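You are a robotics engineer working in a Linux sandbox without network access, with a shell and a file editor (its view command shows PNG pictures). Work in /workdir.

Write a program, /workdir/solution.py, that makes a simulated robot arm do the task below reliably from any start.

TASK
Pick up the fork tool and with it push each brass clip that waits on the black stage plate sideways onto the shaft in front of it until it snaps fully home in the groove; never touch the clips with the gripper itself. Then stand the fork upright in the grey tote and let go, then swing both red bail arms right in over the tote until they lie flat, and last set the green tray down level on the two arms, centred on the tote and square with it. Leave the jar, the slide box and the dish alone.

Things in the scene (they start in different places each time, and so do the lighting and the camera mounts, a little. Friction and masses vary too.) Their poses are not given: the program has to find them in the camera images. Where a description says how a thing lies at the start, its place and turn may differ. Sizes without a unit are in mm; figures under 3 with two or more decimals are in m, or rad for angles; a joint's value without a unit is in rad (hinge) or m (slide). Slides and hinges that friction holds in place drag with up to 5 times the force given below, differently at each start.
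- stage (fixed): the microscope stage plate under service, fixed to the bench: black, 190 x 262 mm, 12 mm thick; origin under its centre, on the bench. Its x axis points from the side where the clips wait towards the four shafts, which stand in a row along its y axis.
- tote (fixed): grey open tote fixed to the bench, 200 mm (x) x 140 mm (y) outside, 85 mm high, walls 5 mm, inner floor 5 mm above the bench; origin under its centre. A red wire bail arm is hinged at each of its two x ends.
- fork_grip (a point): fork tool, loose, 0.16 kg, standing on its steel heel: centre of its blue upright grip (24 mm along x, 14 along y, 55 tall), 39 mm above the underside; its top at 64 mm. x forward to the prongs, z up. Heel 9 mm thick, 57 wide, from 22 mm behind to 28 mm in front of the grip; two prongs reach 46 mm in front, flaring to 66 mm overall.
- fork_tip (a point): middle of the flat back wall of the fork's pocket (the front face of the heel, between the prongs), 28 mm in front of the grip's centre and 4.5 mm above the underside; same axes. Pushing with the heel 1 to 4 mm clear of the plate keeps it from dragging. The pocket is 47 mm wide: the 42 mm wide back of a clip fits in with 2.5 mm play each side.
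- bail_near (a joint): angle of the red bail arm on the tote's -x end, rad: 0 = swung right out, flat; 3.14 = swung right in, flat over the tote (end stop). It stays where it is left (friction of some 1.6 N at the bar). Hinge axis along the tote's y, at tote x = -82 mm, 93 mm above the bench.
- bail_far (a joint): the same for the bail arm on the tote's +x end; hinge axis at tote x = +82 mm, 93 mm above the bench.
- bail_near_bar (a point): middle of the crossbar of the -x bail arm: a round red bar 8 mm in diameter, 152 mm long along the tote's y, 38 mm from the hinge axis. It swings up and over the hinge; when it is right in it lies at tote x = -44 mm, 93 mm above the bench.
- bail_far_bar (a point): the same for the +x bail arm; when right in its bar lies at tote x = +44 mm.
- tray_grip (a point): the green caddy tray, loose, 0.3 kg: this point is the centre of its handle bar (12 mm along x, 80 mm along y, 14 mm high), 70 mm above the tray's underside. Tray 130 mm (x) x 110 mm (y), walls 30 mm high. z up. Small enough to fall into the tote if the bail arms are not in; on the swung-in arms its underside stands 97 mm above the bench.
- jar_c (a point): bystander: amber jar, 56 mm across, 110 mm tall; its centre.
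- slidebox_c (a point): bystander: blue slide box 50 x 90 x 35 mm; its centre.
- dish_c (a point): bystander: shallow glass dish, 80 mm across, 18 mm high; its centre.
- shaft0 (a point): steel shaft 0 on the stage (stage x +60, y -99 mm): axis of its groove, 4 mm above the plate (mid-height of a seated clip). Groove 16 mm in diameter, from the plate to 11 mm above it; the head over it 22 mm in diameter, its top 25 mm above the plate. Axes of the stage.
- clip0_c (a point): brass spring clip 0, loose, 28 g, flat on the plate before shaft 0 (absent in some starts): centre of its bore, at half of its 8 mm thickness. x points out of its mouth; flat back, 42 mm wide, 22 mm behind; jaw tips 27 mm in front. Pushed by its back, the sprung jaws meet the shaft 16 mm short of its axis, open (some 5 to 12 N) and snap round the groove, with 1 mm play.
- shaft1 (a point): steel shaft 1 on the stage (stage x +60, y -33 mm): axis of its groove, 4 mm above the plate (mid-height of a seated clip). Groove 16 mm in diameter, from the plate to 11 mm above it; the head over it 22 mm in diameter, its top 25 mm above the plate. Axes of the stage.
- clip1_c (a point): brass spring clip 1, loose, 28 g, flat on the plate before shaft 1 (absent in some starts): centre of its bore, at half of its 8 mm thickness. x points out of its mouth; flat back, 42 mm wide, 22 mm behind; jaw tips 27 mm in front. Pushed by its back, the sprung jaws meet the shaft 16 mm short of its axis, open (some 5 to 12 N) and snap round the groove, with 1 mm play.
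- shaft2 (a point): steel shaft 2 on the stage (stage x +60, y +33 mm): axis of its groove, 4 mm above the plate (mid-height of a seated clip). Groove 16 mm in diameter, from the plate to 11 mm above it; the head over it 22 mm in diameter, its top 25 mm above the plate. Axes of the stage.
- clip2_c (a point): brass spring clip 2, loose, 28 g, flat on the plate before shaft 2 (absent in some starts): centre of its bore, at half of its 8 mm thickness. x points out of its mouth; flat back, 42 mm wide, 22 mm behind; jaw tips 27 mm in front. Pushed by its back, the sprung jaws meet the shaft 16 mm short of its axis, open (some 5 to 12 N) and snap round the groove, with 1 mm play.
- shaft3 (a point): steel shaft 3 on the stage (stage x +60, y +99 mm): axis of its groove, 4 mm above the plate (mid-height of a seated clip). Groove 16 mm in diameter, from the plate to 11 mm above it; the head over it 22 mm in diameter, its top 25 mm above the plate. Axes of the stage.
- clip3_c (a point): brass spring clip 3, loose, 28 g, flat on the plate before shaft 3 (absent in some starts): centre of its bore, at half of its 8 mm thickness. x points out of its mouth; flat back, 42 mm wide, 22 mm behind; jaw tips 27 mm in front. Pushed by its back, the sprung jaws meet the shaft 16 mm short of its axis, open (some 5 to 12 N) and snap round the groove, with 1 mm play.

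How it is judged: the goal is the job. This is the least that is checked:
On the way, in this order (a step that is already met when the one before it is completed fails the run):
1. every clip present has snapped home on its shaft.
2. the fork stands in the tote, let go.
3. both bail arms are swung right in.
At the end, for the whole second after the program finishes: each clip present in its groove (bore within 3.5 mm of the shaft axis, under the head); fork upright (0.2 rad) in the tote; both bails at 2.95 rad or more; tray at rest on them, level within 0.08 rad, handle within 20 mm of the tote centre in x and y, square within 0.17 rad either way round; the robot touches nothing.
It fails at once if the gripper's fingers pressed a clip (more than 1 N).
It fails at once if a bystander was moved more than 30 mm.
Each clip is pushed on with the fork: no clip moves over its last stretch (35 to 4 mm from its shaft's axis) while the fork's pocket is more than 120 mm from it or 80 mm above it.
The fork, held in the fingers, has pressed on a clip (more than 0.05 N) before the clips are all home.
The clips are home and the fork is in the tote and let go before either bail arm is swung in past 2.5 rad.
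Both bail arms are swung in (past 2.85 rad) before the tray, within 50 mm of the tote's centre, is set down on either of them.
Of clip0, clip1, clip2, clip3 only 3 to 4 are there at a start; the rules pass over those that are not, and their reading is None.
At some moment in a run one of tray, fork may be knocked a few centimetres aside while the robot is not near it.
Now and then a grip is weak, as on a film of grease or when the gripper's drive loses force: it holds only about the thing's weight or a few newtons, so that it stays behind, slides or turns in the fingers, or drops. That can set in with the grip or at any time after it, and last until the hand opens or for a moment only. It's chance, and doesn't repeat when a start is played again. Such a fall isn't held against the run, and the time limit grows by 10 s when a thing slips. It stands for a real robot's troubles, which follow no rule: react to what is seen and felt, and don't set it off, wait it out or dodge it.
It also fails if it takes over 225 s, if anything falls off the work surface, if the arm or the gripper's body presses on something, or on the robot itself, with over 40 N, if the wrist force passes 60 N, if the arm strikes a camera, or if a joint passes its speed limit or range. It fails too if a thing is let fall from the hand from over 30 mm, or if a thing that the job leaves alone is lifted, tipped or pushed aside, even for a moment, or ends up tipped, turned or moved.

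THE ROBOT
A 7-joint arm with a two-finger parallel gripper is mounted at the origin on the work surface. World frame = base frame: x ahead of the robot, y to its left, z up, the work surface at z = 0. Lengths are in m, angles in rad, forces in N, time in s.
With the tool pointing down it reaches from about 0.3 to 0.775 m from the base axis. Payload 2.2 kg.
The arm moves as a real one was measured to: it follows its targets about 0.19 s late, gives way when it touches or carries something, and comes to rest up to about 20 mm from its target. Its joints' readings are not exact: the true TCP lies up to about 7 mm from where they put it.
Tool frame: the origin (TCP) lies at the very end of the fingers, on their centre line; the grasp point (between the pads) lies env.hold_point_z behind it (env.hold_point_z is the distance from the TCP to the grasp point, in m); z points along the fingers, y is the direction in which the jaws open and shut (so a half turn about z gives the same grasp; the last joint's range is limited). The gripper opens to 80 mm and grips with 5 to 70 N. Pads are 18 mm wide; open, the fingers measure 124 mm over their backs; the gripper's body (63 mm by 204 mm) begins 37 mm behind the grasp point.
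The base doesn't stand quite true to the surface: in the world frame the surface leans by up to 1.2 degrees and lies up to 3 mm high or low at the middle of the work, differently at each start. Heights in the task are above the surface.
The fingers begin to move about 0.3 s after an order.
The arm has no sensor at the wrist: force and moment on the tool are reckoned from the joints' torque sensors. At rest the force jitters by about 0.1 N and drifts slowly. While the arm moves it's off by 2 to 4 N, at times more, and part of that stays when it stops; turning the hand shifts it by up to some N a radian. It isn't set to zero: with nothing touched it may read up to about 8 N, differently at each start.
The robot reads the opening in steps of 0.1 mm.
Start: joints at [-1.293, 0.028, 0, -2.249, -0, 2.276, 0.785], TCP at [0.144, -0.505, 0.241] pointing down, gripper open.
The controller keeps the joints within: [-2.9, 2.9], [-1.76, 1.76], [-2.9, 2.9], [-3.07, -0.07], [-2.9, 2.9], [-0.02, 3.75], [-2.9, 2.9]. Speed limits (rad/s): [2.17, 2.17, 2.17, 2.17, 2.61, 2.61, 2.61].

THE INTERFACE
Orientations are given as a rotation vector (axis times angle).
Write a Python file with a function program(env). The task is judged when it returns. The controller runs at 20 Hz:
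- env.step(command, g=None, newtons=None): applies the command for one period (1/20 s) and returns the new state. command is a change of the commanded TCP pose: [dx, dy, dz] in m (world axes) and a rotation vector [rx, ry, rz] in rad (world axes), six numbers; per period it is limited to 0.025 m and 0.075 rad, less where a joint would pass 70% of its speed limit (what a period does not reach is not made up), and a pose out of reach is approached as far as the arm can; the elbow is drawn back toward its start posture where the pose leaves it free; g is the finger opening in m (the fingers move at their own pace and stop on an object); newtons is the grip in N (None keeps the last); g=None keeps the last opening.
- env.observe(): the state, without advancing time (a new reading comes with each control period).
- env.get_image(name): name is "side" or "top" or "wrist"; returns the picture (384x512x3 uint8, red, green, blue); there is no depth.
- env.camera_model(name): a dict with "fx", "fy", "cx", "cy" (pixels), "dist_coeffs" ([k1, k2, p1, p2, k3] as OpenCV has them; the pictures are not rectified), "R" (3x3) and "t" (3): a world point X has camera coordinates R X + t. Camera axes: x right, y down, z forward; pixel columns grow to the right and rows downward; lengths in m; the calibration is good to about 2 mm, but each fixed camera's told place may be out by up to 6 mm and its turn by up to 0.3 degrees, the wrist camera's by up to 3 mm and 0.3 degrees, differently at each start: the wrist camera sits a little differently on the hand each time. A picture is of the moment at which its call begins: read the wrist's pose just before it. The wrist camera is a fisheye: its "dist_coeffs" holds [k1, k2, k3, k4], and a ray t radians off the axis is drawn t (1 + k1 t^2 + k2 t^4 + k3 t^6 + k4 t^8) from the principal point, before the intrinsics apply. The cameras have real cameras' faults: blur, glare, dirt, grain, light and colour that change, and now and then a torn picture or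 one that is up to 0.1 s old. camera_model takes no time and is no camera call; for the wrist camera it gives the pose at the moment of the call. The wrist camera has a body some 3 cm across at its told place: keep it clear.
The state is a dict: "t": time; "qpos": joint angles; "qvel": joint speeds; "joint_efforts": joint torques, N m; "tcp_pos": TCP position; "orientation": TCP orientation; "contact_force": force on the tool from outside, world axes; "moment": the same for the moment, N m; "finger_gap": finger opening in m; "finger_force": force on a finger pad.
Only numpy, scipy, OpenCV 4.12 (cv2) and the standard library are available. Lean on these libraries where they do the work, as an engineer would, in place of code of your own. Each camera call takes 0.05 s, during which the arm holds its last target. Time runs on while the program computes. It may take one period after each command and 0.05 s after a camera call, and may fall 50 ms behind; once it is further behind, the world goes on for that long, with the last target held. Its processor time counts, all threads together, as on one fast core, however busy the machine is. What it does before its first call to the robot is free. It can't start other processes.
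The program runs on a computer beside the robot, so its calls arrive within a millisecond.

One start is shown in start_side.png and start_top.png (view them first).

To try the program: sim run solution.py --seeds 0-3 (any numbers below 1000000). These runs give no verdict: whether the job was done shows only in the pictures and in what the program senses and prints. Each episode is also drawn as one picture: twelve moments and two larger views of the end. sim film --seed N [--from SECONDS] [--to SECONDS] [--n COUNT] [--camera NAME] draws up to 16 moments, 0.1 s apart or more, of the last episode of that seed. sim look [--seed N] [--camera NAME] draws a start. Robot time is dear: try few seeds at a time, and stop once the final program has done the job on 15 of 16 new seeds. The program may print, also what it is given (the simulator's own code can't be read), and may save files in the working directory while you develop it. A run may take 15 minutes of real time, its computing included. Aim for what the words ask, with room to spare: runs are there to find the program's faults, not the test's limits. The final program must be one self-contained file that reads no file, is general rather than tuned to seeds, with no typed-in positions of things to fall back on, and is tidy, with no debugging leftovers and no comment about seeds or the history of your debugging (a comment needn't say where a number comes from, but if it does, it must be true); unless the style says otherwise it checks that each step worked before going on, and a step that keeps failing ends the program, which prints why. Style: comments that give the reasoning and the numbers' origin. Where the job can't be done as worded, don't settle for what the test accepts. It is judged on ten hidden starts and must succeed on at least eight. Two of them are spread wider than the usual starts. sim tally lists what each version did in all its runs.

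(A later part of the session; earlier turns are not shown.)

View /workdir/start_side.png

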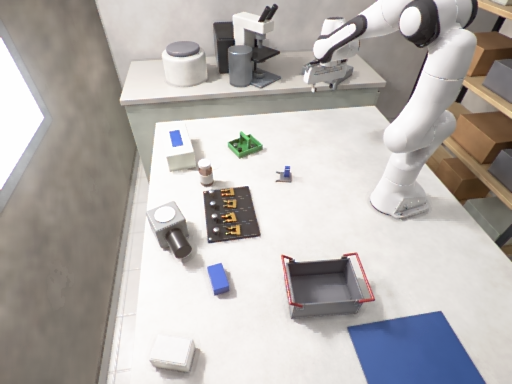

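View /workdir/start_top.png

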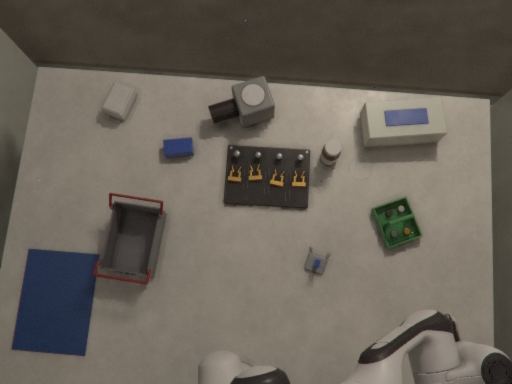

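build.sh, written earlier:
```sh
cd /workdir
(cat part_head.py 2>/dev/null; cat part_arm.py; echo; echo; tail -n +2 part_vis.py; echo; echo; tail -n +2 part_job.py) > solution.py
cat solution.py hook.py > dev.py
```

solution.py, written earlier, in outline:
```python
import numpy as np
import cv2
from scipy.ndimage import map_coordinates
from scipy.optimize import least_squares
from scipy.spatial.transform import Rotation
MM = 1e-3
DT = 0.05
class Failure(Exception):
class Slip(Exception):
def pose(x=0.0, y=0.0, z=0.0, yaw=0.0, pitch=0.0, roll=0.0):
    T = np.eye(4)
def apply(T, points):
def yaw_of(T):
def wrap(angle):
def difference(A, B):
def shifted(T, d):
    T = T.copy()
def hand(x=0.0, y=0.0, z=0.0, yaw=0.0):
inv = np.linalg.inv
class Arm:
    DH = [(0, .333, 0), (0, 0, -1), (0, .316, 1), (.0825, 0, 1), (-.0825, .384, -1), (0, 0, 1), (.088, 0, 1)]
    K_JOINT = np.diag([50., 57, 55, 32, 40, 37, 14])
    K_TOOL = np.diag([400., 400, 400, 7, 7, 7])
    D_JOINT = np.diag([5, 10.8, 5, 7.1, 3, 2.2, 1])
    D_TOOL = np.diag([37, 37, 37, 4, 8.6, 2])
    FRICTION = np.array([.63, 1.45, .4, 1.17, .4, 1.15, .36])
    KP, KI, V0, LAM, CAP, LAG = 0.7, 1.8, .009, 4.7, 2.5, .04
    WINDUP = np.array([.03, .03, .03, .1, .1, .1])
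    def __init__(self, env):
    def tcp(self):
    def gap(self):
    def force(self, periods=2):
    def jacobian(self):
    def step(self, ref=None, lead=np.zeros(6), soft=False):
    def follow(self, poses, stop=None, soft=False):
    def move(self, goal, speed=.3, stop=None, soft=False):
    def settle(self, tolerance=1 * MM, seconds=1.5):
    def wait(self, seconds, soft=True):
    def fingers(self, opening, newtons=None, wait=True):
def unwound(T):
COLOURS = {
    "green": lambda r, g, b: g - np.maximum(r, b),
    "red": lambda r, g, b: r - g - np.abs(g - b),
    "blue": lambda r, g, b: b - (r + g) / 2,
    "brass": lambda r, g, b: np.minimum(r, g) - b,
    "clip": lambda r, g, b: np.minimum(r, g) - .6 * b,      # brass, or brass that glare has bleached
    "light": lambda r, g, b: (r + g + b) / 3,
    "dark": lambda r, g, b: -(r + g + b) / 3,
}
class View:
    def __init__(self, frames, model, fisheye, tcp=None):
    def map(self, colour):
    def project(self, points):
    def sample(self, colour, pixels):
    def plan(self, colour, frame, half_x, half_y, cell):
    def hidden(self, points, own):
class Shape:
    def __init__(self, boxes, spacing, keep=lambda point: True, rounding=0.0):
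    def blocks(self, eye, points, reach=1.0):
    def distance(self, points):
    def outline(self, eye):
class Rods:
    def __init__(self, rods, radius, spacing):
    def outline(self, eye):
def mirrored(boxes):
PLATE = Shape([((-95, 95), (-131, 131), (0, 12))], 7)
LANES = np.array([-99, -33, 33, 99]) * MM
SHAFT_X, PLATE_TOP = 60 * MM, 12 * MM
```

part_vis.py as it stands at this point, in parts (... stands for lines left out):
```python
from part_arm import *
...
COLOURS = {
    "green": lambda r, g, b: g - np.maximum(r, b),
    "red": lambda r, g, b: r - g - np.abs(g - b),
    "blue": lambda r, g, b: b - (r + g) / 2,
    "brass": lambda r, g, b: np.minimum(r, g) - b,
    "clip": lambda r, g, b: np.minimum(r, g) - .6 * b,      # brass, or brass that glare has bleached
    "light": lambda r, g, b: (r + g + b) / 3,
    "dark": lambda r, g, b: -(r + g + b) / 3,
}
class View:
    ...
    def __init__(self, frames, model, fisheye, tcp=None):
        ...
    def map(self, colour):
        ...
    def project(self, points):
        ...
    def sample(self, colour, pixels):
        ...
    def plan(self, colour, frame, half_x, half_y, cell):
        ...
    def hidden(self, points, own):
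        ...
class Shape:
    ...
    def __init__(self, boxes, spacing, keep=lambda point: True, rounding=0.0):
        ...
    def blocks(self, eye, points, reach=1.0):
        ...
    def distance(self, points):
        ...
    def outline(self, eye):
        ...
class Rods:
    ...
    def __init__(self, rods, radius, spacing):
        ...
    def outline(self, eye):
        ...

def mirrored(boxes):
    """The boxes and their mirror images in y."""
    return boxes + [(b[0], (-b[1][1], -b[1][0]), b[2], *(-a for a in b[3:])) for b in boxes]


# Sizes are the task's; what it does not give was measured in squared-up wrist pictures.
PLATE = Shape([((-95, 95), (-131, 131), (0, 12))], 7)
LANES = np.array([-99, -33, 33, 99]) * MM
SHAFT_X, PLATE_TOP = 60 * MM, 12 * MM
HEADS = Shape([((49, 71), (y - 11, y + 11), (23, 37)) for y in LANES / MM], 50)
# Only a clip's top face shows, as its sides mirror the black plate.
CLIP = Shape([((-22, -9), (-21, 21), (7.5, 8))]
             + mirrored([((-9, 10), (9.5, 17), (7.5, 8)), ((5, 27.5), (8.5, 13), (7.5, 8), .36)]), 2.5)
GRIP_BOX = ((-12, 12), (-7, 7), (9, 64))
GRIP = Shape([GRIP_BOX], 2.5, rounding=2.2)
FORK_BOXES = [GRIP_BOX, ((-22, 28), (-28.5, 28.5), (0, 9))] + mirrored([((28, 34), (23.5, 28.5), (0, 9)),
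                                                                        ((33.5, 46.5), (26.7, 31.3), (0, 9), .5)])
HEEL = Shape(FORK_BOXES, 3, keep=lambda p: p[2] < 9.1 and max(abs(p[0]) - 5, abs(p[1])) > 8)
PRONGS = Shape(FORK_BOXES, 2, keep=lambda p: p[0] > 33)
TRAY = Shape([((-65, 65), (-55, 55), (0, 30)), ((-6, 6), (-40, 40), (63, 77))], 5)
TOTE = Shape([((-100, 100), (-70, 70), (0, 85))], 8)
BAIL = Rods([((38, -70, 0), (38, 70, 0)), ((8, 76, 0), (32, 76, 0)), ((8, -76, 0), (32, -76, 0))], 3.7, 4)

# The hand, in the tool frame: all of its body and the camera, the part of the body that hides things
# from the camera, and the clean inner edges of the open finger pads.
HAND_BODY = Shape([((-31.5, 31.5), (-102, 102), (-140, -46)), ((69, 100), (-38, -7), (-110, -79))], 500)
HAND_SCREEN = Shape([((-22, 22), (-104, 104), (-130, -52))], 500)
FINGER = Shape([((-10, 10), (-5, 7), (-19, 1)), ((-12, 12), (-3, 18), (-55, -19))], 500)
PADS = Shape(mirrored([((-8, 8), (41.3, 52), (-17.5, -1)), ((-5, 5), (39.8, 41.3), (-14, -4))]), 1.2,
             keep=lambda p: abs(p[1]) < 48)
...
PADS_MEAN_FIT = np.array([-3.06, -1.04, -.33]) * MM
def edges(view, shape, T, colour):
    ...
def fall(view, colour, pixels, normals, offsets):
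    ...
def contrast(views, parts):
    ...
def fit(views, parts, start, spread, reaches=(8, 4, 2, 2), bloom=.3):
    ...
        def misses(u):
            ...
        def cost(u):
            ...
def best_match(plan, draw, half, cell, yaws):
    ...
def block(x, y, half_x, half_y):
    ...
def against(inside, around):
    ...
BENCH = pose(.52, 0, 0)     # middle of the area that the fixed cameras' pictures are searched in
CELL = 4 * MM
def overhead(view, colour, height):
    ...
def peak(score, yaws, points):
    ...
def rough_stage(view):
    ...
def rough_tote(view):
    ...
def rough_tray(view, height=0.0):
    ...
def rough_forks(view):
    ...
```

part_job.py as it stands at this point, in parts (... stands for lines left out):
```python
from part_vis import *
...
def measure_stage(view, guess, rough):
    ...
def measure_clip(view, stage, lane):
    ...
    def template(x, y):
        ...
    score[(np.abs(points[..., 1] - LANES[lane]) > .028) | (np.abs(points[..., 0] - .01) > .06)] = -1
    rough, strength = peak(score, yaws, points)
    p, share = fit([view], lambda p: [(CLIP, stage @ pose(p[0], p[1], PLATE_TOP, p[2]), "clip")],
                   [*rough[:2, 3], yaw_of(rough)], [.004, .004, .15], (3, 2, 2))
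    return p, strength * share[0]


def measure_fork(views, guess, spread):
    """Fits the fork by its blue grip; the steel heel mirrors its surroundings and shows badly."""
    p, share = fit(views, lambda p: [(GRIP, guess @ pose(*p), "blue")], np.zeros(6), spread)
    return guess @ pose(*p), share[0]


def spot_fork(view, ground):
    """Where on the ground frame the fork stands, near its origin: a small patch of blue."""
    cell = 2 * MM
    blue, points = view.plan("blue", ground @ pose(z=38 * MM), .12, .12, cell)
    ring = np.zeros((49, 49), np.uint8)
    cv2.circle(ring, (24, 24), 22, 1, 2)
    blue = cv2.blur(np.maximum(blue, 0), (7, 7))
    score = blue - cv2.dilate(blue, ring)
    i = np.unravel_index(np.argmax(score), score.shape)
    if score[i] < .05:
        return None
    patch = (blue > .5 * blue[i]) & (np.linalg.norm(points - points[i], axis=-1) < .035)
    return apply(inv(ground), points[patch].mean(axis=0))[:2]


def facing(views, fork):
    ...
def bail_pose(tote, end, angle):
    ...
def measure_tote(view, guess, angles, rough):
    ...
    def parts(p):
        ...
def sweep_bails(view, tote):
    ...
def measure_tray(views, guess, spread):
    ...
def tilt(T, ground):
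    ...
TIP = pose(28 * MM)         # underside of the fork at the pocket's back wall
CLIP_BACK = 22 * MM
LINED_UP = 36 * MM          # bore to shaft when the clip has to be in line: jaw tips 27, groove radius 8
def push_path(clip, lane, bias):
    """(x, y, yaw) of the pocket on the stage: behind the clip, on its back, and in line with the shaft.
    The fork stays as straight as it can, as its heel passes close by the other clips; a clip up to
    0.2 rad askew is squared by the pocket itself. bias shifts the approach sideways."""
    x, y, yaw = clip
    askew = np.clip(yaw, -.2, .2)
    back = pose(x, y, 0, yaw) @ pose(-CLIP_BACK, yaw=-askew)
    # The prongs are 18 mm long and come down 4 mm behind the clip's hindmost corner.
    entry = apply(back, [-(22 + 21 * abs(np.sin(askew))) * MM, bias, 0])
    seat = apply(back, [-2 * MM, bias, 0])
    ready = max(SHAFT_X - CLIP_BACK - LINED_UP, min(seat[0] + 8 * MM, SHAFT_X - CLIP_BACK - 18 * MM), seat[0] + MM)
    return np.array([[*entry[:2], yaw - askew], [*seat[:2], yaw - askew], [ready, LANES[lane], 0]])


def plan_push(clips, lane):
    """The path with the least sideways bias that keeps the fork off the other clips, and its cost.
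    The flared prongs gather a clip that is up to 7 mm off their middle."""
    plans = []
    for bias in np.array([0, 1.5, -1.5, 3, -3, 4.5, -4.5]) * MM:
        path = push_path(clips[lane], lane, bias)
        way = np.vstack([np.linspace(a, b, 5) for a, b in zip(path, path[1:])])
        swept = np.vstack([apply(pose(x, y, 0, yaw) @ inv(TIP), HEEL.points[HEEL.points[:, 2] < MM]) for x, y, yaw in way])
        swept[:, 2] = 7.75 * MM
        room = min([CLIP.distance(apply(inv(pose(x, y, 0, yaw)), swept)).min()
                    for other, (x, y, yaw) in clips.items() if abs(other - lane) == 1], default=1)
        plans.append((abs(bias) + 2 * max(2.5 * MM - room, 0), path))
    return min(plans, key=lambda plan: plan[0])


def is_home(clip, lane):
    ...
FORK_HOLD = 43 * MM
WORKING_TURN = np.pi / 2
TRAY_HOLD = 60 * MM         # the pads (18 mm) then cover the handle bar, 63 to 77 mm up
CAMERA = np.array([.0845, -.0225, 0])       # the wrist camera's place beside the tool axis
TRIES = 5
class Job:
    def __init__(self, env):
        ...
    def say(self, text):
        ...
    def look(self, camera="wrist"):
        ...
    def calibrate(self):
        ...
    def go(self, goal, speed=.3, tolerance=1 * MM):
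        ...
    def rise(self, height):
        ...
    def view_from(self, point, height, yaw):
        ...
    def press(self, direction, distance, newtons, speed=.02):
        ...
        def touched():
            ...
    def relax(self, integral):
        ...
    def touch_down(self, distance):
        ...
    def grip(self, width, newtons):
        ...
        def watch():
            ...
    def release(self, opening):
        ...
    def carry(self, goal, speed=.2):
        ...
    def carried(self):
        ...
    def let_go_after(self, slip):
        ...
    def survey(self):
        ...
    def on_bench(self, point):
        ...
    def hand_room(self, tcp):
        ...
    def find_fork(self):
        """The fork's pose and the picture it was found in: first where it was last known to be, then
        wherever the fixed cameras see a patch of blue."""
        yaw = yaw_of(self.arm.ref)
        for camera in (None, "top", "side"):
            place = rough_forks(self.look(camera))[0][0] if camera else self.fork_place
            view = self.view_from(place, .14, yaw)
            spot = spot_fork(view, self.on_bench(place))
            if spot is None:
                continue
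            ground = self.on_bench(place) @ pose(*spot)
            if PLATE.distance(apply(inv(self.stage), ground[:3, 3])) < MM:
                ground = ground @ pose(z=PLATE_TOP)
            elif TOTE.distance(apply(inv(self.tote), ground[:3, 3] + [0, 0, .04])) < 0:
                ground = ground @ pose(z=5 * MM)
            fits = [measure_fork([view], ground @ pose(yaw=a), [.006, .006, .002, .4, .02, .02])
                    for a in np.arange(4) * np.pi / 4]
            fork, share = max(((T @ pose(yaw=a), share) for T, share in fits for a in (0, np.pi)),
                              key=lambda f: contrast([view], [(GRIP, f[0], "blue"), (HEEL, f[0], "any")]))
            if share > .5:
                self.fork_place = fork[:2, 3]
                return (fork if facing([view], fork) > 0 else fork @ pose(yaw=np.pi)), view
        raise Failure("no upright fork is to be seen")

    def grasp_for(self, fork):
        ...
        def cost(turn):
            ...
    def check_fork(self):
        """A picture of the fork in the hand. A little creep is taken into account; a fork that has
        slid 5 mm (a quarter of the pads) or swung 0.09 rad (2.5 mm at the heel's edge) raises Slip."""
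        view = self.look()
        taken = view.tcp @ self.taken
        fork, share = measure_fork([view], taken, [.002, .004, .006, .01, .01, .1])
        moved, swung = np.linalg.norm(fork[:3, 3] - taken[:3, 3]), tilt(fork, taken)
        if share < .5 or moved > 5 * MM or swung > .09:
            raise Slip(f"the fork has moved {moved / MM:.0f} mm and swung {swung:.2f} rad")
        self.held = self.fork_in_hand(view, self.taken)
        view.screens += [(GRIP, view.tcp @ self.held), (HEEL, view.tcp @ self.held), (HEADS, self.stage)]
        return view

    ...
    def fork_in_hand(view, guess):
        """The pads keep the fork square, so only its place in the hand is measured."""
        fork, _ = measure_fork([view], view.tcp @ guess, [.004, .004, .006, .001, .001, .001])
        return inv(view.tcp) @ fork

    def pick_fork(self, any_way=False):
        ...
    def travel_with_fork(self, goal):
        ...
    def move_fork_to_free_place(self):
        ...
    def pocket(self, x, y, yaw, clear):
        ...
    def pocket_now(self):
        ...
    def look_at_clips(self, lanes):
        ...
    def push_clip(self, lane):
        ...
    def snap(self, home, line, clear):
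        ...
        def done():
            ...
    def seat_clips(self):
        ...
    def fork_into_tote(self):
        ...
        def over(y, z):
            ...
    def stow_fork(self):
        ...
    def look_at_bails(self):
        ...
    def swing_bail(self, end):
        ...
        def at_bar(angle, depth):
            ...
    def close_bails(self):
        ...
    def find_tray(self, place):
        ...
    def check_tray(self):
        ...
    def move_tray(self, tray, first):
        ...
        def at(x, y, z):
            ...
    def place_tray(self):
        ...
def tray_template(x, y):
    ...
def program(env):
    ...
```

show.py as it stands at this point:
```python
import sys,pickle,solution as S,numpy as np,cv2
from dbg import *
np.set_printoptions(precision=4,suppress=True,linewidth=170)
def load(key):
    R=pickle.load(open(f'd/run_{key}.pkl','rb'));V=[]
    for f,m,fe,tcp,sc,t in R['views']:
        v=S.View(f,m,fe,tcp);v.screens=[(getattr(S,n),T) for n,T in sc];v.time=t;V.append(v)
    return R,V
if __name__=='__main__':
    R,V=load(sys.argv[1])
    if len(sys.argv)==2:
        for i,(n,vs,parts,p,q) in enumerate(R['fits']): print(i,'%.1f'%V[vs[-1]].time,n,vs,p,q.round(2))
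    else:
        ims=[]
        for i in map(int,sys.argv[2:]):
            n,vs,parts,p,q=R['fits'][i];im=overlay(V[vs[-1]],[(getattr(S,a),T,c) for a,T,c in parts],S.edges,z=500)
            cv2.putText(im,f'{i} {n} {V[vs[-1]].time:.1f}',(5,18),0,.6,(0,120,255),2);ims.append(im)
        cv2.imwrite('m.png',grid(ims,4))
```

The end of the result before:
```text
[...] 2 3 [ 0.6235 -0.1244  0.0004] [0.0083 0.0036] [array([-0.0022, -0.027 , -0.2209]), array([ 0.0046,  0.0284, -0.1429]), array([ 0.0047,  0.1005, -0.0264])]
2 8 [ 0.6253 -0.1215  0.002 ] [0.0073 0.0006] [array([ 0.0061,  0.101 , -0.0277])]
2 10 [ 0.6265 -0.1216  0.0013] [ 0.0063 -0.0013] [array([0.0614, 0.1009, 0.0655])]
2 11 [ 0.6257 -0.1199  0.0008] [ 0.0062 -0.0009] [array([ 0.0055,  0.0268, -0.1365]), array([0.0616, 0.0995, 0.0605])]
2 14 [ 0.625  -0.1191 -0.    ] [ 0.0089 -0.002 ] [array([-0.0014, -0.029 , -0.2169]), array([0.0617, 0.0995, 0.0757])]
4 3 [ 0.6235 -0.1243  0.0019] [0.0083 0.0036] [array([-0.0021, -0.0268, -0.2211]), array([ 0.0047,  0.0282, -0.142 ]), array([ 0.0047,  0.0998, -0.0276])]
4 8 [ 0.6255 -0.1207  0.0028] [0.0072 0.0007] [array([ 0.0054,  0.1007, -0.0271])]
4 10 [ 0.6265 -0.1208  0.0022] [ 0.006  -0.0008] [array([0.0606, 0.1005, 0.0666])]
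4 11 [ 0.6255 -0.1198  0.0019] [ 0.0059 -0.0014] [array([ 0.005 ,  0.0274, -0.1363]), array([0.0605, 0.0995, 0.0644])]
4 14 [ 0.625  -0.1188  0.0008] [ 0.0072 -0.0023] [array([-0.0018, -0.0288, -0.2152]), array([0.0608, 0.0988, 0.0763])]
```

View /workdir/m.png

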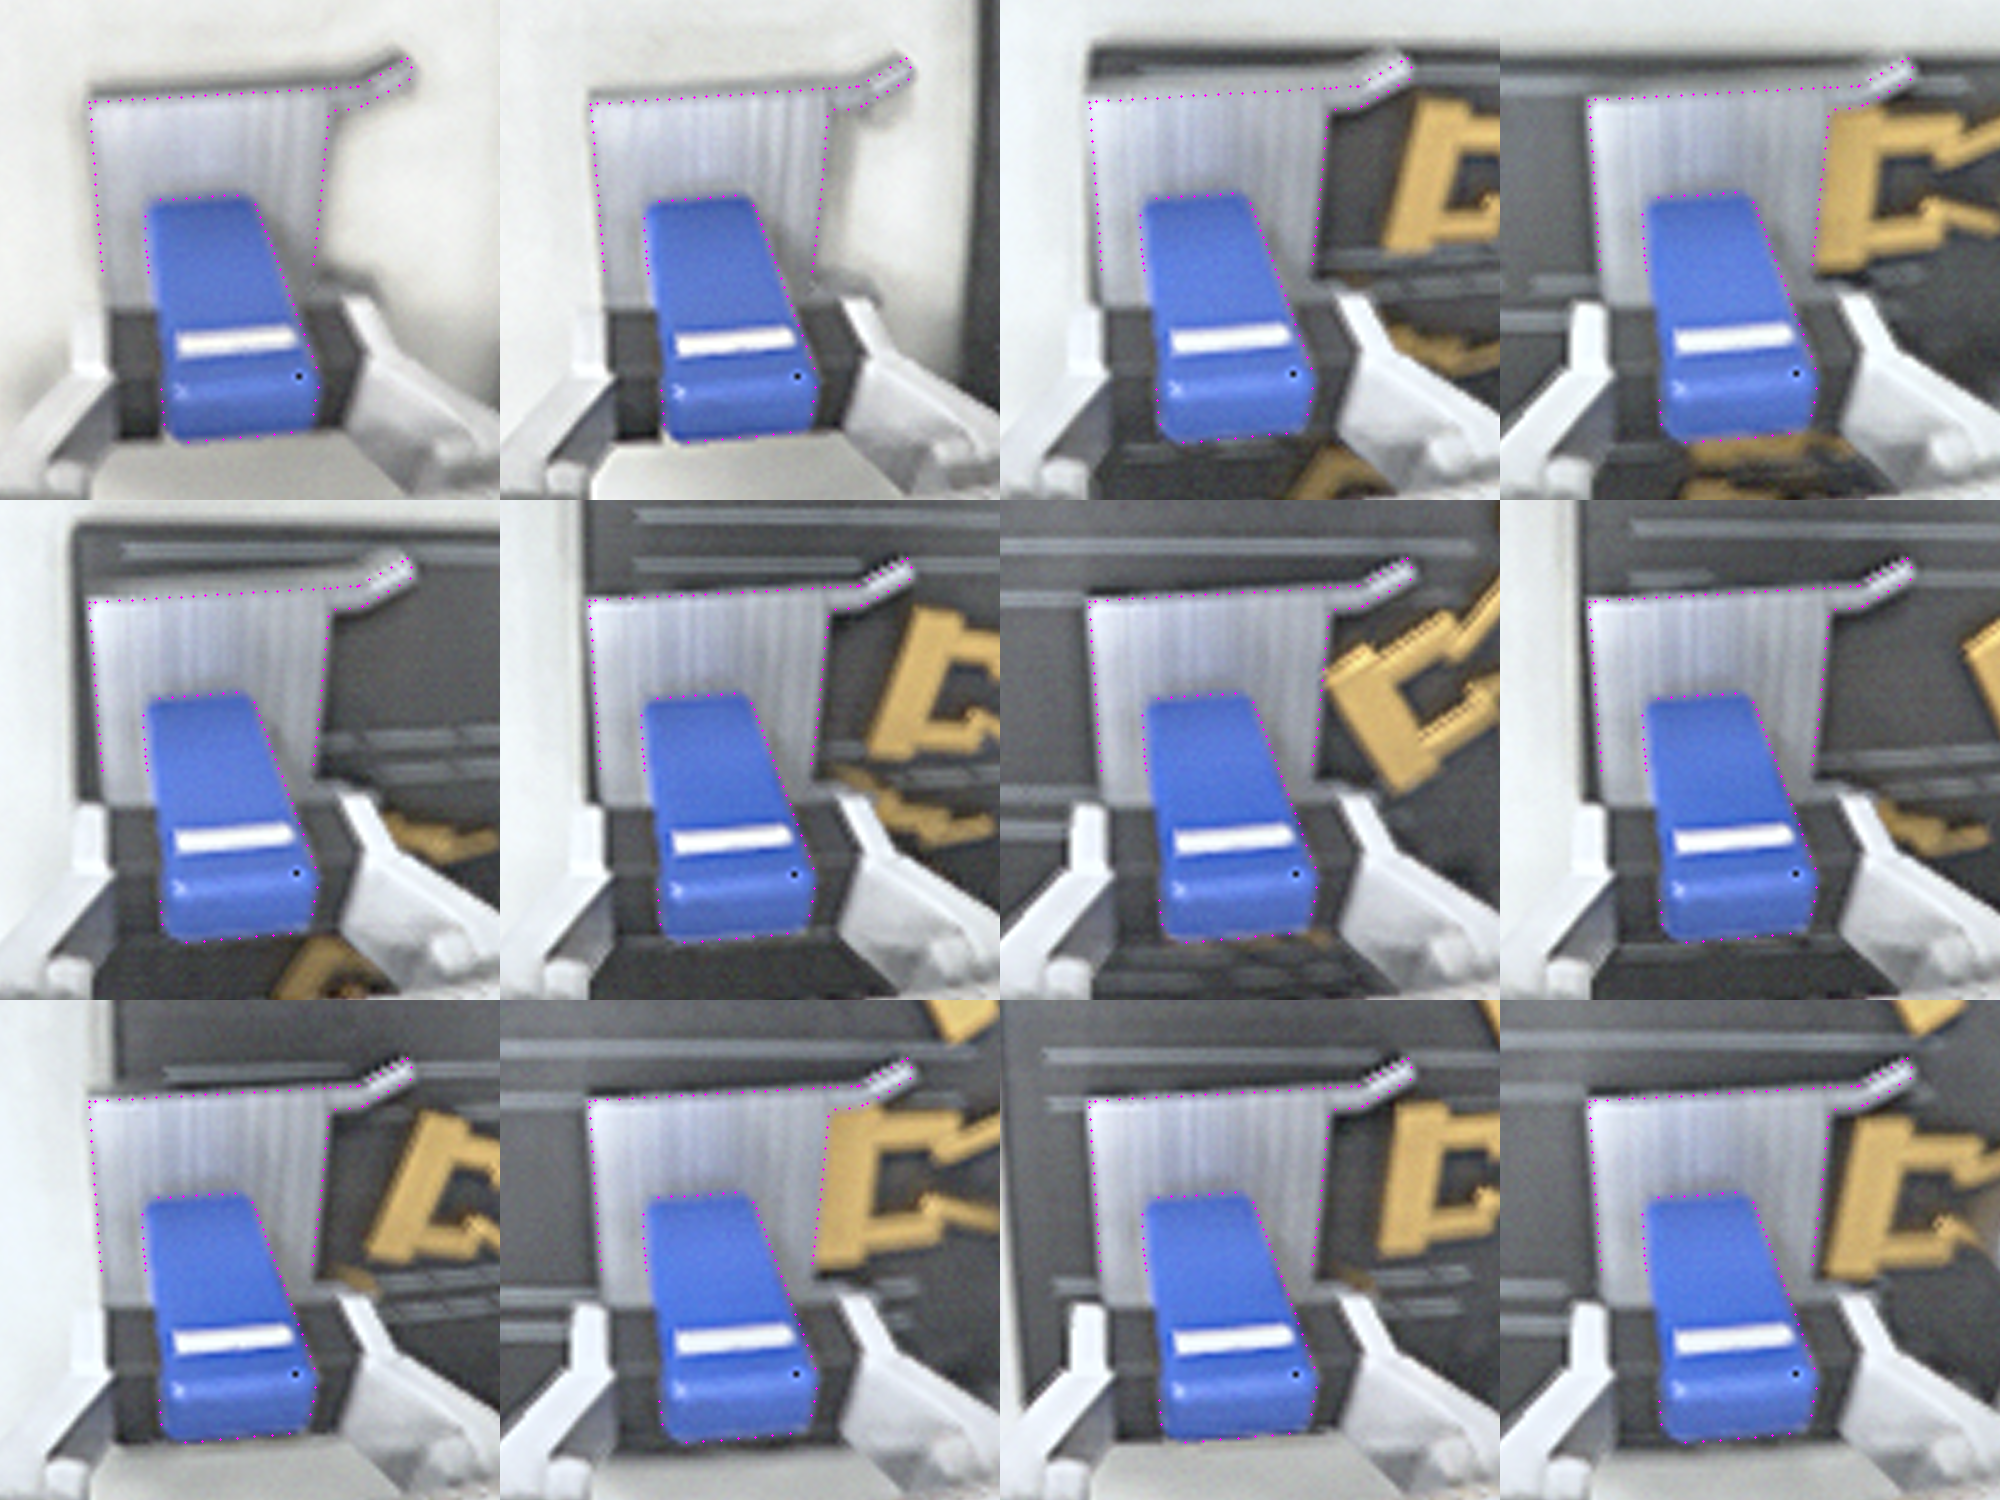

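```bash
cd /workdir; python3 - <<'E'
s=open('part_vis.py').read()
s=s.replace("(0, 12))], 7)","(0, 12))], 7, rounding=3.5)")
a=s.index("GRIP_BOX =");b=s.index("TRAY = Shape")
s=s[:a]+'''GRIP_BOX = ((-12, 12), (-7, 7), (9, 64))
GRIP = Shape([GRIP_BOX], 2.5, rounding=3)
# The same goes for the fork's heel. The grip is among its boxes only to hide what lies behind it.
FORK_BOXES = [GRIP_BOX, ((-22, 28), (-28.5, 28.5), (8.5, 9))] + mirrored([((28, 34), (23.5, 28.5), (8.5, 9)),
                                                                          ((33.5, 46.5), (26.7, 31.3), (8.5, 9), .5)])
HEEL = Shape(FORK_BOXES, 2.5, keep=lambda p: p[2] < 9.1 and max(abs(p[0]) - 5, abs(p[1])) > 8)
PRONGS = Shape(FORK_BOXES, 2, keep=lambda p: p[0] > 33)
'''+s[b:]
open('part_vis.py','w').write(s)
s=open('part_job.py').read()
a=s.index("def measure_fork");b=s.index("def spot_fork")
s=s[:a]+'''def measure_grip(views, guess, spread):
    p, share = fit(views, lambda p: [(GRIP, guess @ pose(*p), "blue")], np.zeros(6), spread)
    return guess @ pose(*p), share[0]


def measure_fork(views, guess, spread):
    """The blue grip is easily found but tells little of the yaw, so the heel is then fitted with it.
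    Shadows and reflections shift the heel's edges: it may sit a little off the grip."""
    def parts(p):
        return [(GRIP, guess @ pose(*p[:6]), "blue"), (HEEL, guess @ pose(*p[:6]) @ pose(*p[6:]), "light")]

    p, _ = fit(views, lambda p: parts([*p, 0, 0])[:1], np.zeros(6), spread, (8, 4, 2))
    p, share = fit(views, parts, [*p, 0, 0], [*spread, MM, MM], (5, 3, 2, 2))
    return parts(p)[1][1], share[0]


'''+s[b:]
s=s.replace("fits = [measure_fork([view], ground @ pose(yaw=a)","fits = [measure_grip([view], ground @ pose(yaw=a)")
s=s.replace("fork, share = measure_fork([view], taken, [.002, .004, .006, .01, .01, .1])","fork, share = measure_fork([view], taken, [.002, .004, .006, .05, .01, .1])")
s=s.replace('''"""The pads keep the fork square, so only its place in the hand is measured."""''','''"""The pads keep the fork upright, but friction can lock it a little askew between them."""''').replace("[.004, .004, .006, .001, .001, .001]","[.004, .004, .006, .08, .004, .004]")
s=s.replace("HEEL.points[HEEL.points[:, 2] < MM]","HEEL.points[HEEL.points[:, 2] < 8.7 * MM]")
s=s.replace("[0, 1.5, -1.5, 3, -3, 4.5, -4.5]","[0, 1.5, -1.5, 3, -3]").replace("seat = apply(back, [-2 * MM, bias, 0])","seat = apply(back, [0, bias, 0])")
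s=s.replace("        self.held = self.fork_in_hand(view, self.taken)","        self.held = self.fork_in_hand(view, self.held)")
open('part_job.py','w').write(s)
E
sh build.sh; time sim run dev.py --seeds 0
```

```text
seed 0: stopped at 151.71 s: the program stopped with an error, or used up its computing time (151.71 s, 4.01 s of it while the program computed)
  peaks (forces smoothed over 0.04 s; joint_speed as a share of its limit): {'wrist_N': 22.09, 'joint_speed': 0.56}
  printed:
    Traceback (most recent call last):
      File "/workdir/dev.py", line 1273, in program
        _pk.dump(_REC,open(f'd/run_{key}.pkl','wb'))
        ~~~~~~~~^^^^^^^^^^^^^^^^^^^^^^^^^^^^^^^^^^^^
    OSError: [Errno 27] File too large
    key 390536
       8.8 s  clips in lanes [1, 2, 3], bails at [0.52 0.33] rad
      21.2 s  slip: the fork has moved 6 mm and swung 0.05 rad
      33.3 s  slip: the fork has moved 6 mm and swung 0.03 rad
      50.2 s  plate felt at -0.3
      54.3 s  ready 2.0 -0.6 0.01 off lane -0.2
      57.0 s  snap peak 3.9 short -3.0
      60.1 s  clip 3 lies 1.4 mm from its shaft's axis
      64.7 s  plate felt at 0.1
      67.6 s  ready 1.6 -2.6 0.00 off lane -1.8
      70.6 s  snap peak 7.2 short -3.1
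      73.8 s  clip 2 lies 0.8 mm from its shaft's axis
      78.5 s  plate felt at -0.2
      82.2 s  ready 1.4 1.3 0.03 off lane 2.0
      85.2 s  snap peak 10.9 short -2.9
      88.5 s  clip 1 lies 1.2 mm from its shaft's axis
      95.7 s  floor felt at 4.1
      99.7 s  the fork stands in the tote
     104.1 s  bails at [0.46 0.3 ] rad
     109.6 s  bar gap 7.6 angle 0.47
     113.2 s  bail end [-43.4673  -0.5126  81.0911] gap 7.6
     119.3 s  bar gap 7.6 angle 0.36
     123.0 s  bail end [44.7303  1.2962 83.1811] gap 7.6
     126.8 s  bails at [3.16 3.13] rad
     138.4 s  tray check [-0.0004  0.0044  0.002  -0.0074 -0.004   0.001 ] 0.99
     143.3 s  tray check [-0.0019  0.0037  0.0025 -0.0102 -0.0115  0.0048] 0.99
     146.3 s  tray check [-0.0022  0.0042  0.0024 -0.0025 -0.0059  0.0029] 0.99
     147.9 s  arms felt at [ 3.0143 -0.1724 93.7801]
     151.6 s  the tray rests on the bail arms, 4.0 mm off centre and 0.01 rad askew
     151.6 s  done
seed 0 drawn, picture: /workdir/pics/film_21_0.png
1 run

real	4m43.116s
user	0m0.036s
sys	0m0.016s
```

View /workdir/pics/film_21_0.png

```bash
cd /workdir; ls -la d/run*; df -h . | tail -1; python3 - <<'E'
s=open('hook.py').read()
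s=s.replace("        _pk.dump(_REC,open(f'd/run_{key}.pkl','wb'))","""        for i in range(0,len(_REC['views']),25):
            _pk.dump([np.maximum(np.minimum(a,b),np.minimum(np.maximum(a,b),c)) for (a,b,c),*_ in _REC['views'][i:i+25]],open(f'd/im_{key}_{i}.pkl','wb'))
        for v in _REC['views']: v[0]=None
        _pk.dump(_REC,open(f'd/run_{key}.pkl','wb'))""")
open('hook.py','w').write(s)
s=open('show.py').read()
s=s.replace("    for f,m,fe,tcp,sc,t in R['views']:\n","    if R['views'][0][0] is None: I=sum([pickle.load(open(f'd/im_{key}_{i}.pkl','rb')) for i in range(0,len(R['views']),25)],[])\n    for f,m,fe,tcp,sc,t in R['views']:\n        f=f or [I[len(V)]]*3\n")
open('show.py','w').write(s)
E
sh build.sh; cat > t19.py <<'E'
from show import *
from solution import *
R,V=load('a')
for v in V:v.screens=[x for x in v.screens if x[0] not in (GRIP,HEEL)]
N=inv(hand(z=.043,yaw=np.pi/2))
f=lambda T:np.r_[T[:3,3]*1e3,Rotation.from_matrix(T[:3,:3]).as_rotvec()]
taken=Job.fork_in_hand(V[6],N);print(f(inv(N)@taken))
for k in (6,7,8,9,10,11,12):
    T=V[k].tcp@taken;F,sh=measure_fork([V[k]],T,[.002, .004, .006, .05, .01, .1]);G,sh=measure_grip([V[k]],T,[.002, .004, .006, .05, .01, .1]);print(k,f(inv(T)@F),f(inv(T)@G),f(inv(N)@Job.fork_in_hand(V[k],taken)))
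E
python3 t19.py
```

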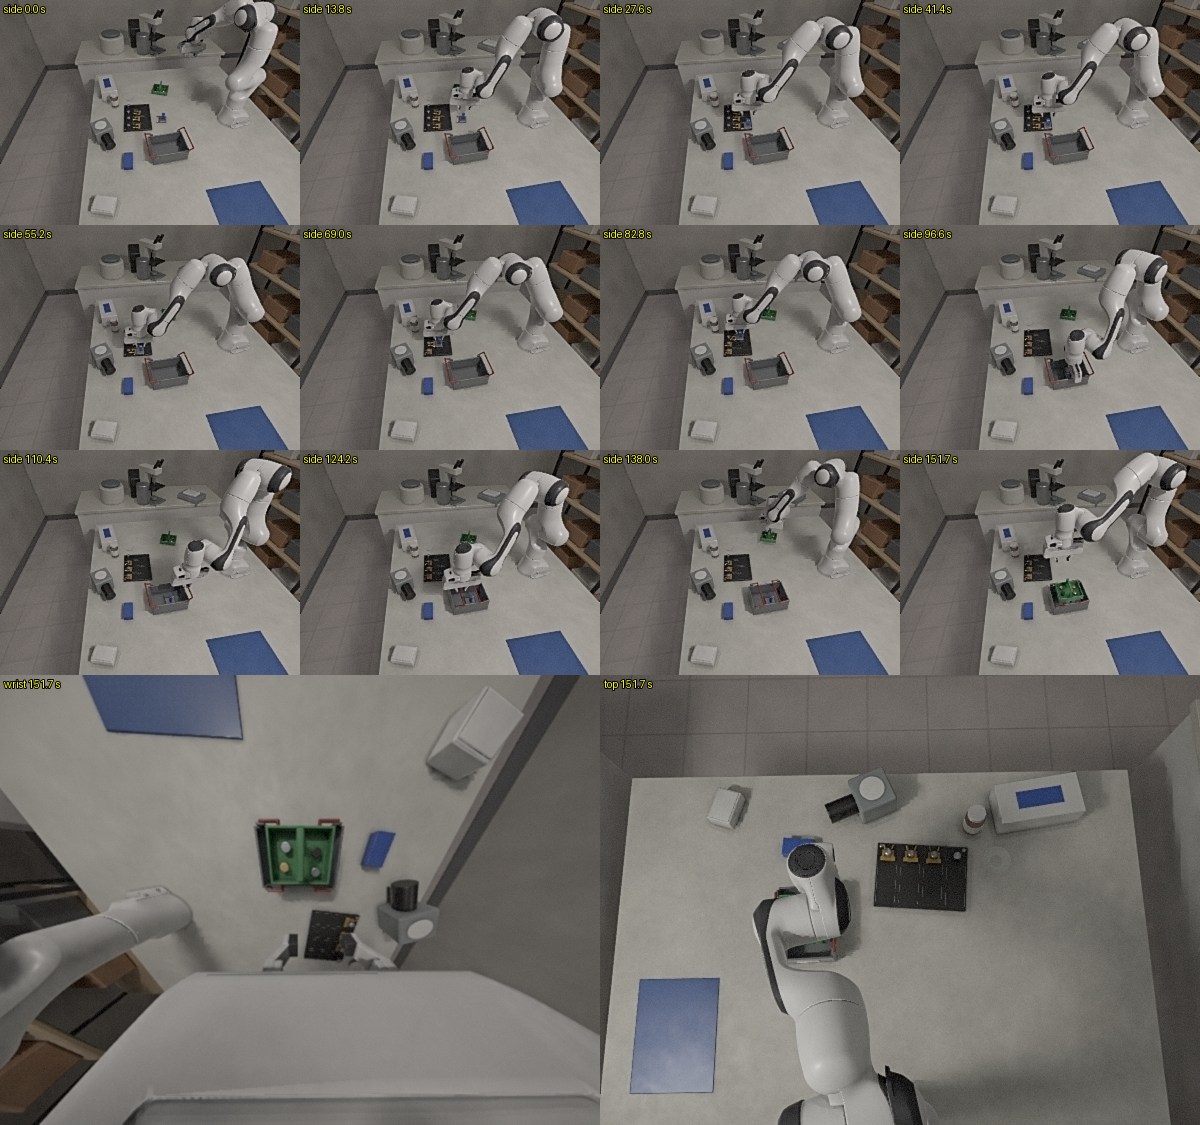

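```text
-rw-r--r-- 1 agent agent 67108864 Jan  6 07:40 d/run_390536.pkl
-rw-r--r-- 1 agent agent 41886648 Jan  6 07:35 d/run_a.pkl
/dev/vda        252G  2.2G   79G   3% /
[-1.6114  3.0027  2.5956  0.0002  0.0007  0.0628]
6 [-0.049   0.029  -0.0174  0.0018  0.0018 -0.0005] [ 0.3892 -1.5176 -0.0694 -0.0001  0.0005  0.0017] [-1.63    3.028   2.6487  0.0002  0.0011  0.0631]
7 [ 0.5923 -0.0058 -1.1361  0.0245  0.0054  0.0061] [ 0.2882 -1.1875 -0.0425  0.0097  0.0016  0.0045] [-1.1712  2.9748  2.3767  0.001   0.0014  0.0693]
8 [ 0.5353  6.1026  2.5717  0.03   -0.0005  0.0074] [ 0.3494 -0.6838  0.3169  0.0226  0.0007  0.0076] [-1.6655  8.74    5.7882  0.0014 -0.0002  0.0718]
9 [ 0.0608  1.3868  1.3558  0.0178 -0.0011 -0.0001] [ 0.3506 -0.5384  0.3283  0.0251  0.0007  0.0088] [-1.6888  4.3663  4.6137  0.0011 -0.0008  0.062 ]
10 [ 0.1894  0.9676  1.3718  0.0158 -0.0015  0.0035] [ 0.3921 -0.6474  0.4197  0.0238  0.0005  0.0084] [-1.5355  3.8413  4.433   0.0012 -0.0007  0.0657]
11 [ 0.6072  0.9119  0.4257  0.0232  0.0007 -0.0046] [ 0.4498 -0.6265  0.0045  0.0271  0.0011  0.0074] [-1.1474  3.8463  3.6872  0.0016 -0.0003  0.0565]
12 [ 0.1727  1.0899  1.2656  0.0115 -0.002  -0.0017] [ 0.3806 -0.7105  0.1426  0.0206  0.0003  0.0017] [-1.5695  4.0601  4.2126  0.0011 -0.0006  0.0597]
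```

```bash
cd /workdir; python3 - <<'E'
s=open('part_job.py').read()
a=s.index("def measure_fork");b=s.index("def spot_fork")
s=s[:a]+'''def measure_fork(views, guess, spread):
    """The blue grip gives the place. The yaw comes from the heel, whose edges may be taken for a shadow
    or a reflection beside them, which is of no harm as those run the same way."""
    fork, _ = measure_grip(views, guess, spread)
    p, _ = fit(views, lambda p: [(HEEL, fork @ pose(p[0], p[1], 0, p[2]), "light")], np.zeros(3),
               [MM, MM, spread[3]], (5, 3, 2, 2))
    return measure_grip(views, fork @ pose(yaw=p[2]), [*spread[:3], .002, *spread[4:]])


'''+s[b:]
s=s.replace("fork, share = measure_fork([view], taken, [.002, .004, .006, .05, .01, .1])","fork, share = measure_grip([view], taken, [.002, .004, .006, .02, .01, .1])")
s=s.replace("        self.held = self.fork_in_hand(view, self.held)","        self.held = self.fork_in_hand(view, self.taken)")
open('part_job.py','w').write(s)
E
sh build.sh; cat > t19.py <<'E'
from show import *
from solution import *
import solution
R,V=load('a')
for v in V:v.screens=[x for x in v.screens if x[0] not in (GRIP,HEEL)]
N=inv(hand(z=.043,yaw=np.pi/2))
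f=lambda T:np.r_[T[:3,3]*1e3,Rotation.from_matrix(T[:3,:3]).as_rotvec()]
for z0,r in ((9,3),(10,3),(11,3),(12,3),(11,2.2),(10,3.5)):
  solution.GRIP=Shape([((-12, 12), (-7, 7), (z0, 64))], 2.5, rounding=r);print(z0,r)
  taken=Job.fork_in_hand(V[6],N)
  for k in (6,8,11,12,17):
    h=Job.fork_in_hand(V[k],taken);T=V[k].tcp@h;G,sh=measure_grip([V[k]],T,[.002, .004, .006, .02, .01, .1])
    p,q=fit([V[k]],lambda p:[(HEEL,T@pose(*p),'light')],np.zeros(2),[.002,.002],(2,2))
    print(k,f(inv(N)@h),f(inv(T)@G)[3],p*1e3)
E
python3 t19.py
```

```text
9 3
6 [-1.0385  1.2931  2.2848  0.0003  0.0008  0.0634] 0.002303712160579335 [-0.356   1.6797]
8 [-1.3653  2.31    3.7572  0.0013 -0.0002  0.0566] 0.023489265979481116 [0.6886 1.4857]
11 [-1.3132  2.4089  3.6538  0.0015 -0.0004  0.0557] 0.027047076452285344 [0.2581 1.4746]
12 [-1.344   2.3381  3.5326  0.0013 -0.0004  0.0602] 0.01919326307698534 [-0.0081  1.3975]
17 [-1.4321  2.6802  3.7952  0.0015 -0.0006  0.0599] 0.020123614058081975 [0.0428 1.1478]
10 3
6 [-1.3694  2.3882  3.097   0.0015  0.0006  0.0636] 0.013546117961476188 [-0.3216  0.9782]
8 [-1.6375  3.3275  4.4792  0.0025 -0.0007  0.0679] 0.03177481372254734 [0.7544 0.2837]
11 [-1.5639  3.2459  4.2613  0.0026 -0.0005  0.0557] 0.03834263512320352 [0.3543 1.0431]
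12 [-1.6232  3.2414  4.1992  0.0023 -0.0009  0.0592] 0.0312890637737387 [0.0944 0.893 ]
17 [-1.7282  3.6114  4.4805  0.0025 -0.0008  0.0597] 0.032019852244810666 [0.1838 0.6129]
11 3
6 [-1.6612  3.4465  3.8958  0.0023  0.0002  0.063 ] 0.025611896710393135 [-0.7372  0.262 ]
8 [-2.0318  4.2842  5.2163  0.0029 -0.0004  0.0697] 0.04449123860384605 [0.9176 1.5474]
11 [-1.8897  4.0839  4.9114  0.003  -0.0004  0.0546] 0.0511006773732697 [0.5255 0.5808]
12 [-1.9421  4.1698  4.8978  0.0029 -0.0008  0.0591] 0.04364469278356787 [0.2558 0.3579]
17 [-1.9878  4.3946  5.063   0.0031 -0.0008  0.0584] 0.04678142015987235 [0.2958 0.2   ]
12 3
6 [-1.9119  4.286   4.5351  0.0028 -0.0001  0.0634] 0.04042482837345487 [-0.8138 -0.2977]
8 [-1.8832  3.9693  4.9566  0.003  -0.0004  0.0693] 0.06343690507013573 [0.852  1.4786]
11 [-1.5293  3.1047  4.1647  0.0028 -0.0003  0.0547] 0.06778476624866356 [0.3371 1.1437]
12 [-2.0416  4.4032  5.0764  0.003  -0.0004  0.0587] 0.05947972281521265 [0.3219 0.2314]
17 [-2.0089  4.3417  5.0267  0.003  -0.0007  0.0587] 0.0630920905578814 [0.3311 0.2237]
11 2.2
6 [-1.4262  2.2061  2.5327  0.0021  0.0007  0.0622] 0.024479605338020075 [-0.2039  0.934 ]
8 [-1.6828  2.9627  3.8047  0.0028 -0.0001  0.0673] 0.041983781059755074 [0.943  0.4362]
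11 [-1.7047  3.0906  3.7392  0.0028 -0.0003  0.0551] 0.04794420861261506 [0.5817 0.8906]
12 [-1.7199  3.0533  3.6522  0.0027 -0.0004  0.0598] 0.03843924535247117 [0.2981 0.7621]
17 [-1.8303  3.3937  3.871   0.0029 -0.0007  0.0595] 0.039677511643186676 [0.3803 0.5093]
10 3.5
6 [-1.4435  2.9654  3.7269  0.0018  0.0001  0.0641] 0.016835173064236823 [-0.5868  0.6665]
8 [-1.7717  3.8914  5.169   0.0025 -0.0007  0.0698] 0.034358184139190666 [0.6738 0.2752]
11 [-1.7135  3.8417  4.9709  0.0026 -0.0006  0.0562] 0.0399194995979721 [0.3693 0.8407]
12 [-1.745   3.8345  4.9117  0.0024 -0.0008  0.0593] 0.03481100429770868 [0.0783 0.688 ]
17 [-1.8034  4.0883  5.1053  0.0026 -0.0008  0.0588] 0.03796841033410339 [0.1267 0.52  ]
```

```bash
cd /workdir; python3 - <<'E'
s=open('part_vis.py').read()
s=s.replace("GRIP_BOX = ((-12, 12), (-7, 7), (9, 64))","GRIP_BOX = ((-12, 12), (-7, 7), (10, 64))")
open('part_vis.py','w').write(s)
E
sh build.sh; time sim run dev.py --seeds 1-4
```

```text
seed 1: ran (142.58 s, 4.28 s of it while the program computed)
  peaks (forces smoothed over 0.04 s; joint_speed as a share of its limit): {'wrist_N': 23.46, 'joint_speed': 0.5}
  printed:
    key 144357
       8.7 s  clips in lanes [0, 1, 2], bails at [0.48 0.08] rad
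      19.3 s  slip: the fork has moved 5 mm and swung 0.02 rad
      37.7 s  plate felt at 0.6
      41.1 s  ready 1.6 -1.2 0.02 off lane -0.4
      43.6 s  snap peak 3.0 short -3.0
      46.9 s  clip 0 lies 0.4 mm from its shaft's axis
      51.4 s  plate felt at -0.3
      54.8 s  ready 2.0 -2.3 0.01 off lane -0.0
      57.7 s  snap peak 5.5 short -3.0
      61.0 s  clip 1 lies 103.0 mm from its shaft's axis
      64.0 s  clip 1 lies 0.7 mm from its shaft's axis
      68.1 s  plate felt at 0.4
      71.4 s  ready 2.0 0.6 0.02 off lane 0.8
      74.2 s  snap peak 7.2 short -3.1
      77.2 s  clip 2 lies 107.9 mm from its shaft's axis
      80.1 s  clip 2 lies 0.5 mm from its shaft's axis
      87.9 s  floor felt at 3.3
      92.0 s  the fork stands in the tote
      95.4 s  bails at [0.39 0.12] rad
     100.3 s  bar gap 7.6 angle 0.40
     104.1 s  bail end [-43.0693  -1.1534  80.6156] gap 7.6
     109.8 s  bar gap 7.6 angle 0.16
     113.6 s  bail end [44.5275  1.0942 92.5042] gap 0.4
     117.4 s  bails at [3.14 3.14] rad
     127.6 s  tray check [-0.0014 -0.0006  0.0004  0.0095 -0.0067  0.0015] 0.99
     132.8 s  tray check [-0.0013 -0.0002  0.0012  0.0039 -0.0192  0.0036] 0.99
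     135.9 s  tray check [-0.0018  0.0001  0.0012  0.0105 -0.006   0.0015] 0.99
     137.4 s  arms felt at [ 1.4284  1.5089 95.389 ]
     141.1 s  the tray rests on the bail arms, 0.5 mm off centre and 0.00 rad askew
     141.1 s  done
seed 2: ran (144.18 s, 4.83 s of it while the program computed)
  peaks (forces smoothed over 0.04 s; joint_speed as a share of its limit): {'wrist_N': 23.69, 'joint_speed': 0.49}
  printed:
    key 53796
       9.1 s  clips in lanes [0, 1, 2, 3], bails at [0.13 0.66] rad
      26.0 s  plate felt at -0.6
      29.6 s  ready 1.3 1.8 0.02 off lane 1.7
      32.3 s  snap peak 4.5 short -3.1
      35.6 s  clip 0 lies 0.4 mm from its shaft's axis
      39.8 s  plate felt at -2.3
      43.6 s  ready 1.2 1.0 0.01 off lane 0.4
      46.5 s  snap peak 6.7 short -3.1
      49.6 s  clip 1 lies 1.2 mm from its shaft's axis
      54.1 s  plate felt at 0.1
      57.7 s  ready 1.5 2.1 0.02 off lane 1.4
      60.6 s  snap peak 4.7 short -3.0
      63.9 s  clip 2 lies 1.1 mm from its shaft's axis
      68.0 s  plate felt at -0.1
      72.3 s  ready 1.4 2.0 0.02 off lane 1.6
      75.2 s  snap peak 10.5 short -2.6
      78.3 s  clip 3 lies 1.6 mm from its shaft's axis
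      86.6 s  floor felt at 4.9
      90.1 s  the fork stands in the tote
      93.4 s  bails at [0.14 0.66] rad
      98.7 s  bar gap 7.6 angle 0.11
     102.6 s  bail end [-44.3546  -0.235   80.4621] gap 7.6
     109.0 s  bar gap 7.6 angle 0.64
     112.7 s  bail end [43.9018  1.8352 81.5121] gap 7.6
     116.5 s  bails at [3.17 3.12] rad
     127.9 s  tray check [-0.0008  0.0026  0.0025 -0.005  -0.0085  0.0008] 0.99
     134.1 s  tray check [-0.0014  0.0022  0.0029 -0.007  -0.01   -0.0002] 0.99
     137.0 s  tray check [-0.0014  0.0026  0.0031 -0.0015 -0.0098  0.0008] 1.00
     138.7 s  arms felt at [ 4.9199  1.1166 93.2869]
     142.5 s  the tray rests on the bail arms, 8.9 mm off centre and 0.01 rad askew
     142.5 s  done
seed 3: ran (241.11 s, 6.76 s of it while the program computed)
  peaks (forces smoothed over 0.04 s; joint_speed as a share of its limit): {'wrist_N': 22.17, 'joint_speed': 0.51}
  printed:
    key 377160
       8.4 s  clips in lanes [0, 1, 2, 3], bails at [0.04 0.56] rad
      22.6 s  plate felt at -4.3
      26.2 s  ready -0.4 4.6 0.01 off lane 7.5
      29.0 s  snap peak 1.7 short -3.6
      31.8 s  clip 0 lies 101.8 mm from its shaft's axis
      34.5 s  clip 0 lies 3.9 mm from its shaft's axis
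      39.6 s  plate felt at -1.8
      43.1 s  ready 0.3 5.3 0.05 off lane 1.2
      45.7 s  snap peak 1.9 short -3.7
      48.2 s  clip 1 lies 4.1 mm from its shaft's axis
      52.7 s  plate felt at -6.4
      52.7 s  slip: the fork met something -6 mm above the plate
      68.4 s  plate felt at -6.8
      68.4 s  slip: the fork met something -7 mm above the plate
      79.5 s  slip: the fork has moved 6 mm and swung 0.09 rad
      95.3 s  plate felt at -7.6
      95.3 s  slip: the fork met something -8 mm above the plate
     110.3 s  plate felt at -7.1
     110.3 s  slip: the fork met something -7 mm above the plate
     125.7 s  plate felt at -7.3
     125.7 s  slip: the fork met something -7 mm above the plate
     136.5 s  slip: the fork has moved 4 mm and swung 0.09 rad
     152.4 s  plate felt at -7.5
     152.4 s  slip: the fork met something -7 mm above the plate
     167.4 s  plate felt at -7.1
     167.4 s  slip: the fork met something -7 mm above the plate
     182.3 s  plate felt at -7.4
     182.3 s  slip: the fork met something -7 mm above the plate
     197.2 s  plate felt at -6.8
     197.2 s  slip: the fork met something -7 mm above the plate
     208.0 s  slip: the fork has moved 4 mm and swung 0.09 rad
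     223.1 s  plate felt at -7.3
     223.1 s  slip: the fork met something -7 mm above the plate
     237.9 s  plate felt at -7.3
     237.9 s  slip: the fork met something -7 mm above the plate
     239.6 s  stopped: clip 2 will not go home
seed 4: ran (135.91 s, 4.01 s of it while the program computed)
  peaks (forces smoothed over 0.04 s; joint_speed as a share of its limit): {'wrist_N': 22.38, 'joint_speed': 0.47}
  printed:
    key 719056
       8.3 s  clips in lanes [0, 1, 2, 3], bails at [0.47 0.47] rad
      23.6 s  plate felt at -1.5
      27.6 s  ready 2.9 1.2 0.07 off lane 3.0
      29.9 s  snap peak 2.8 short -4.0
      32.4 s  clip 0 lies 0.6 mm from its shaft's axis
      36.0 s  plate felt at -0.1
      39.3 s  ready 2.1 -0.3 0.01 off lane 0.0
      41.8 s  snap peak 1.6 short -3.4
      44.3 s  clip 1 lies 0.5 mm from its shaft's axis
      48.5 s  plate felt at -0.7
      53.0 s  ready 1.9 1.1 0.02 off lane 1.5
      55.4 s  snap peak 3.0 short -3.0
      58.3 s  clip 2 lies 0.1 mm from its shaft's axis
      63.2 s  plate felt at -1.3
      66.0 s  ready 1.4 1.6 0.01 off lane 2.7
      69.0 s  snap peak 10.4 short -3.0
      71.8 s  clip 3 lies 2.2 mm from its shaft's axis
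      79.2 s  floor felt at 3.7
      82.8 s  the fork stands in the tote
      86.0 s  bails at [0.41 0.48] rad
      91.6 s  bar gap 7.6 angle 0.39
      95.4 s  bail end [-43.5464  -0.9967  81.2515] gap 7.6
     101.2 s  bar gap 7.6 angle 0.47
     104.9 s  bail end [44.8577  1.2366 84.2912] gap 7.6
     108.7 s  bails at [3.16 3.15] rad
     120.0 s  tray check [-0.0017 -0.0007 -0.0013  0.0127 -0.0074  0.0039] 0.98
     126.4 s  tray check [-0.0023 -0.0061 -0.0004  0.0141 -0.0191  0.0011] 0.79
     128.9 s  tray check [-0.0021  0.0005 -0.0007  0.0068 -0.0058  0.0052] 0.99
     130.4 s  arms felt at [-0.142   2.403  97.0369]
     134.1 s  the tray rests on the bail arms, 1.2 mm off centre and 0.00 rad askew
     134.1 s  done
seed 1 drawn, picture: /workdir/pics/film_25_1.png
seed 2 drawn, picture: /workdir/pics/film_25_2.png
seed 3 drawn, picture: /workdir/pics/film_25_3.png
seed 4 drawn, picture: /workdir/pics/film_25_4.png
4 run

real	8m4.105s
user	0m0.040s
sys	0m0.008s
```

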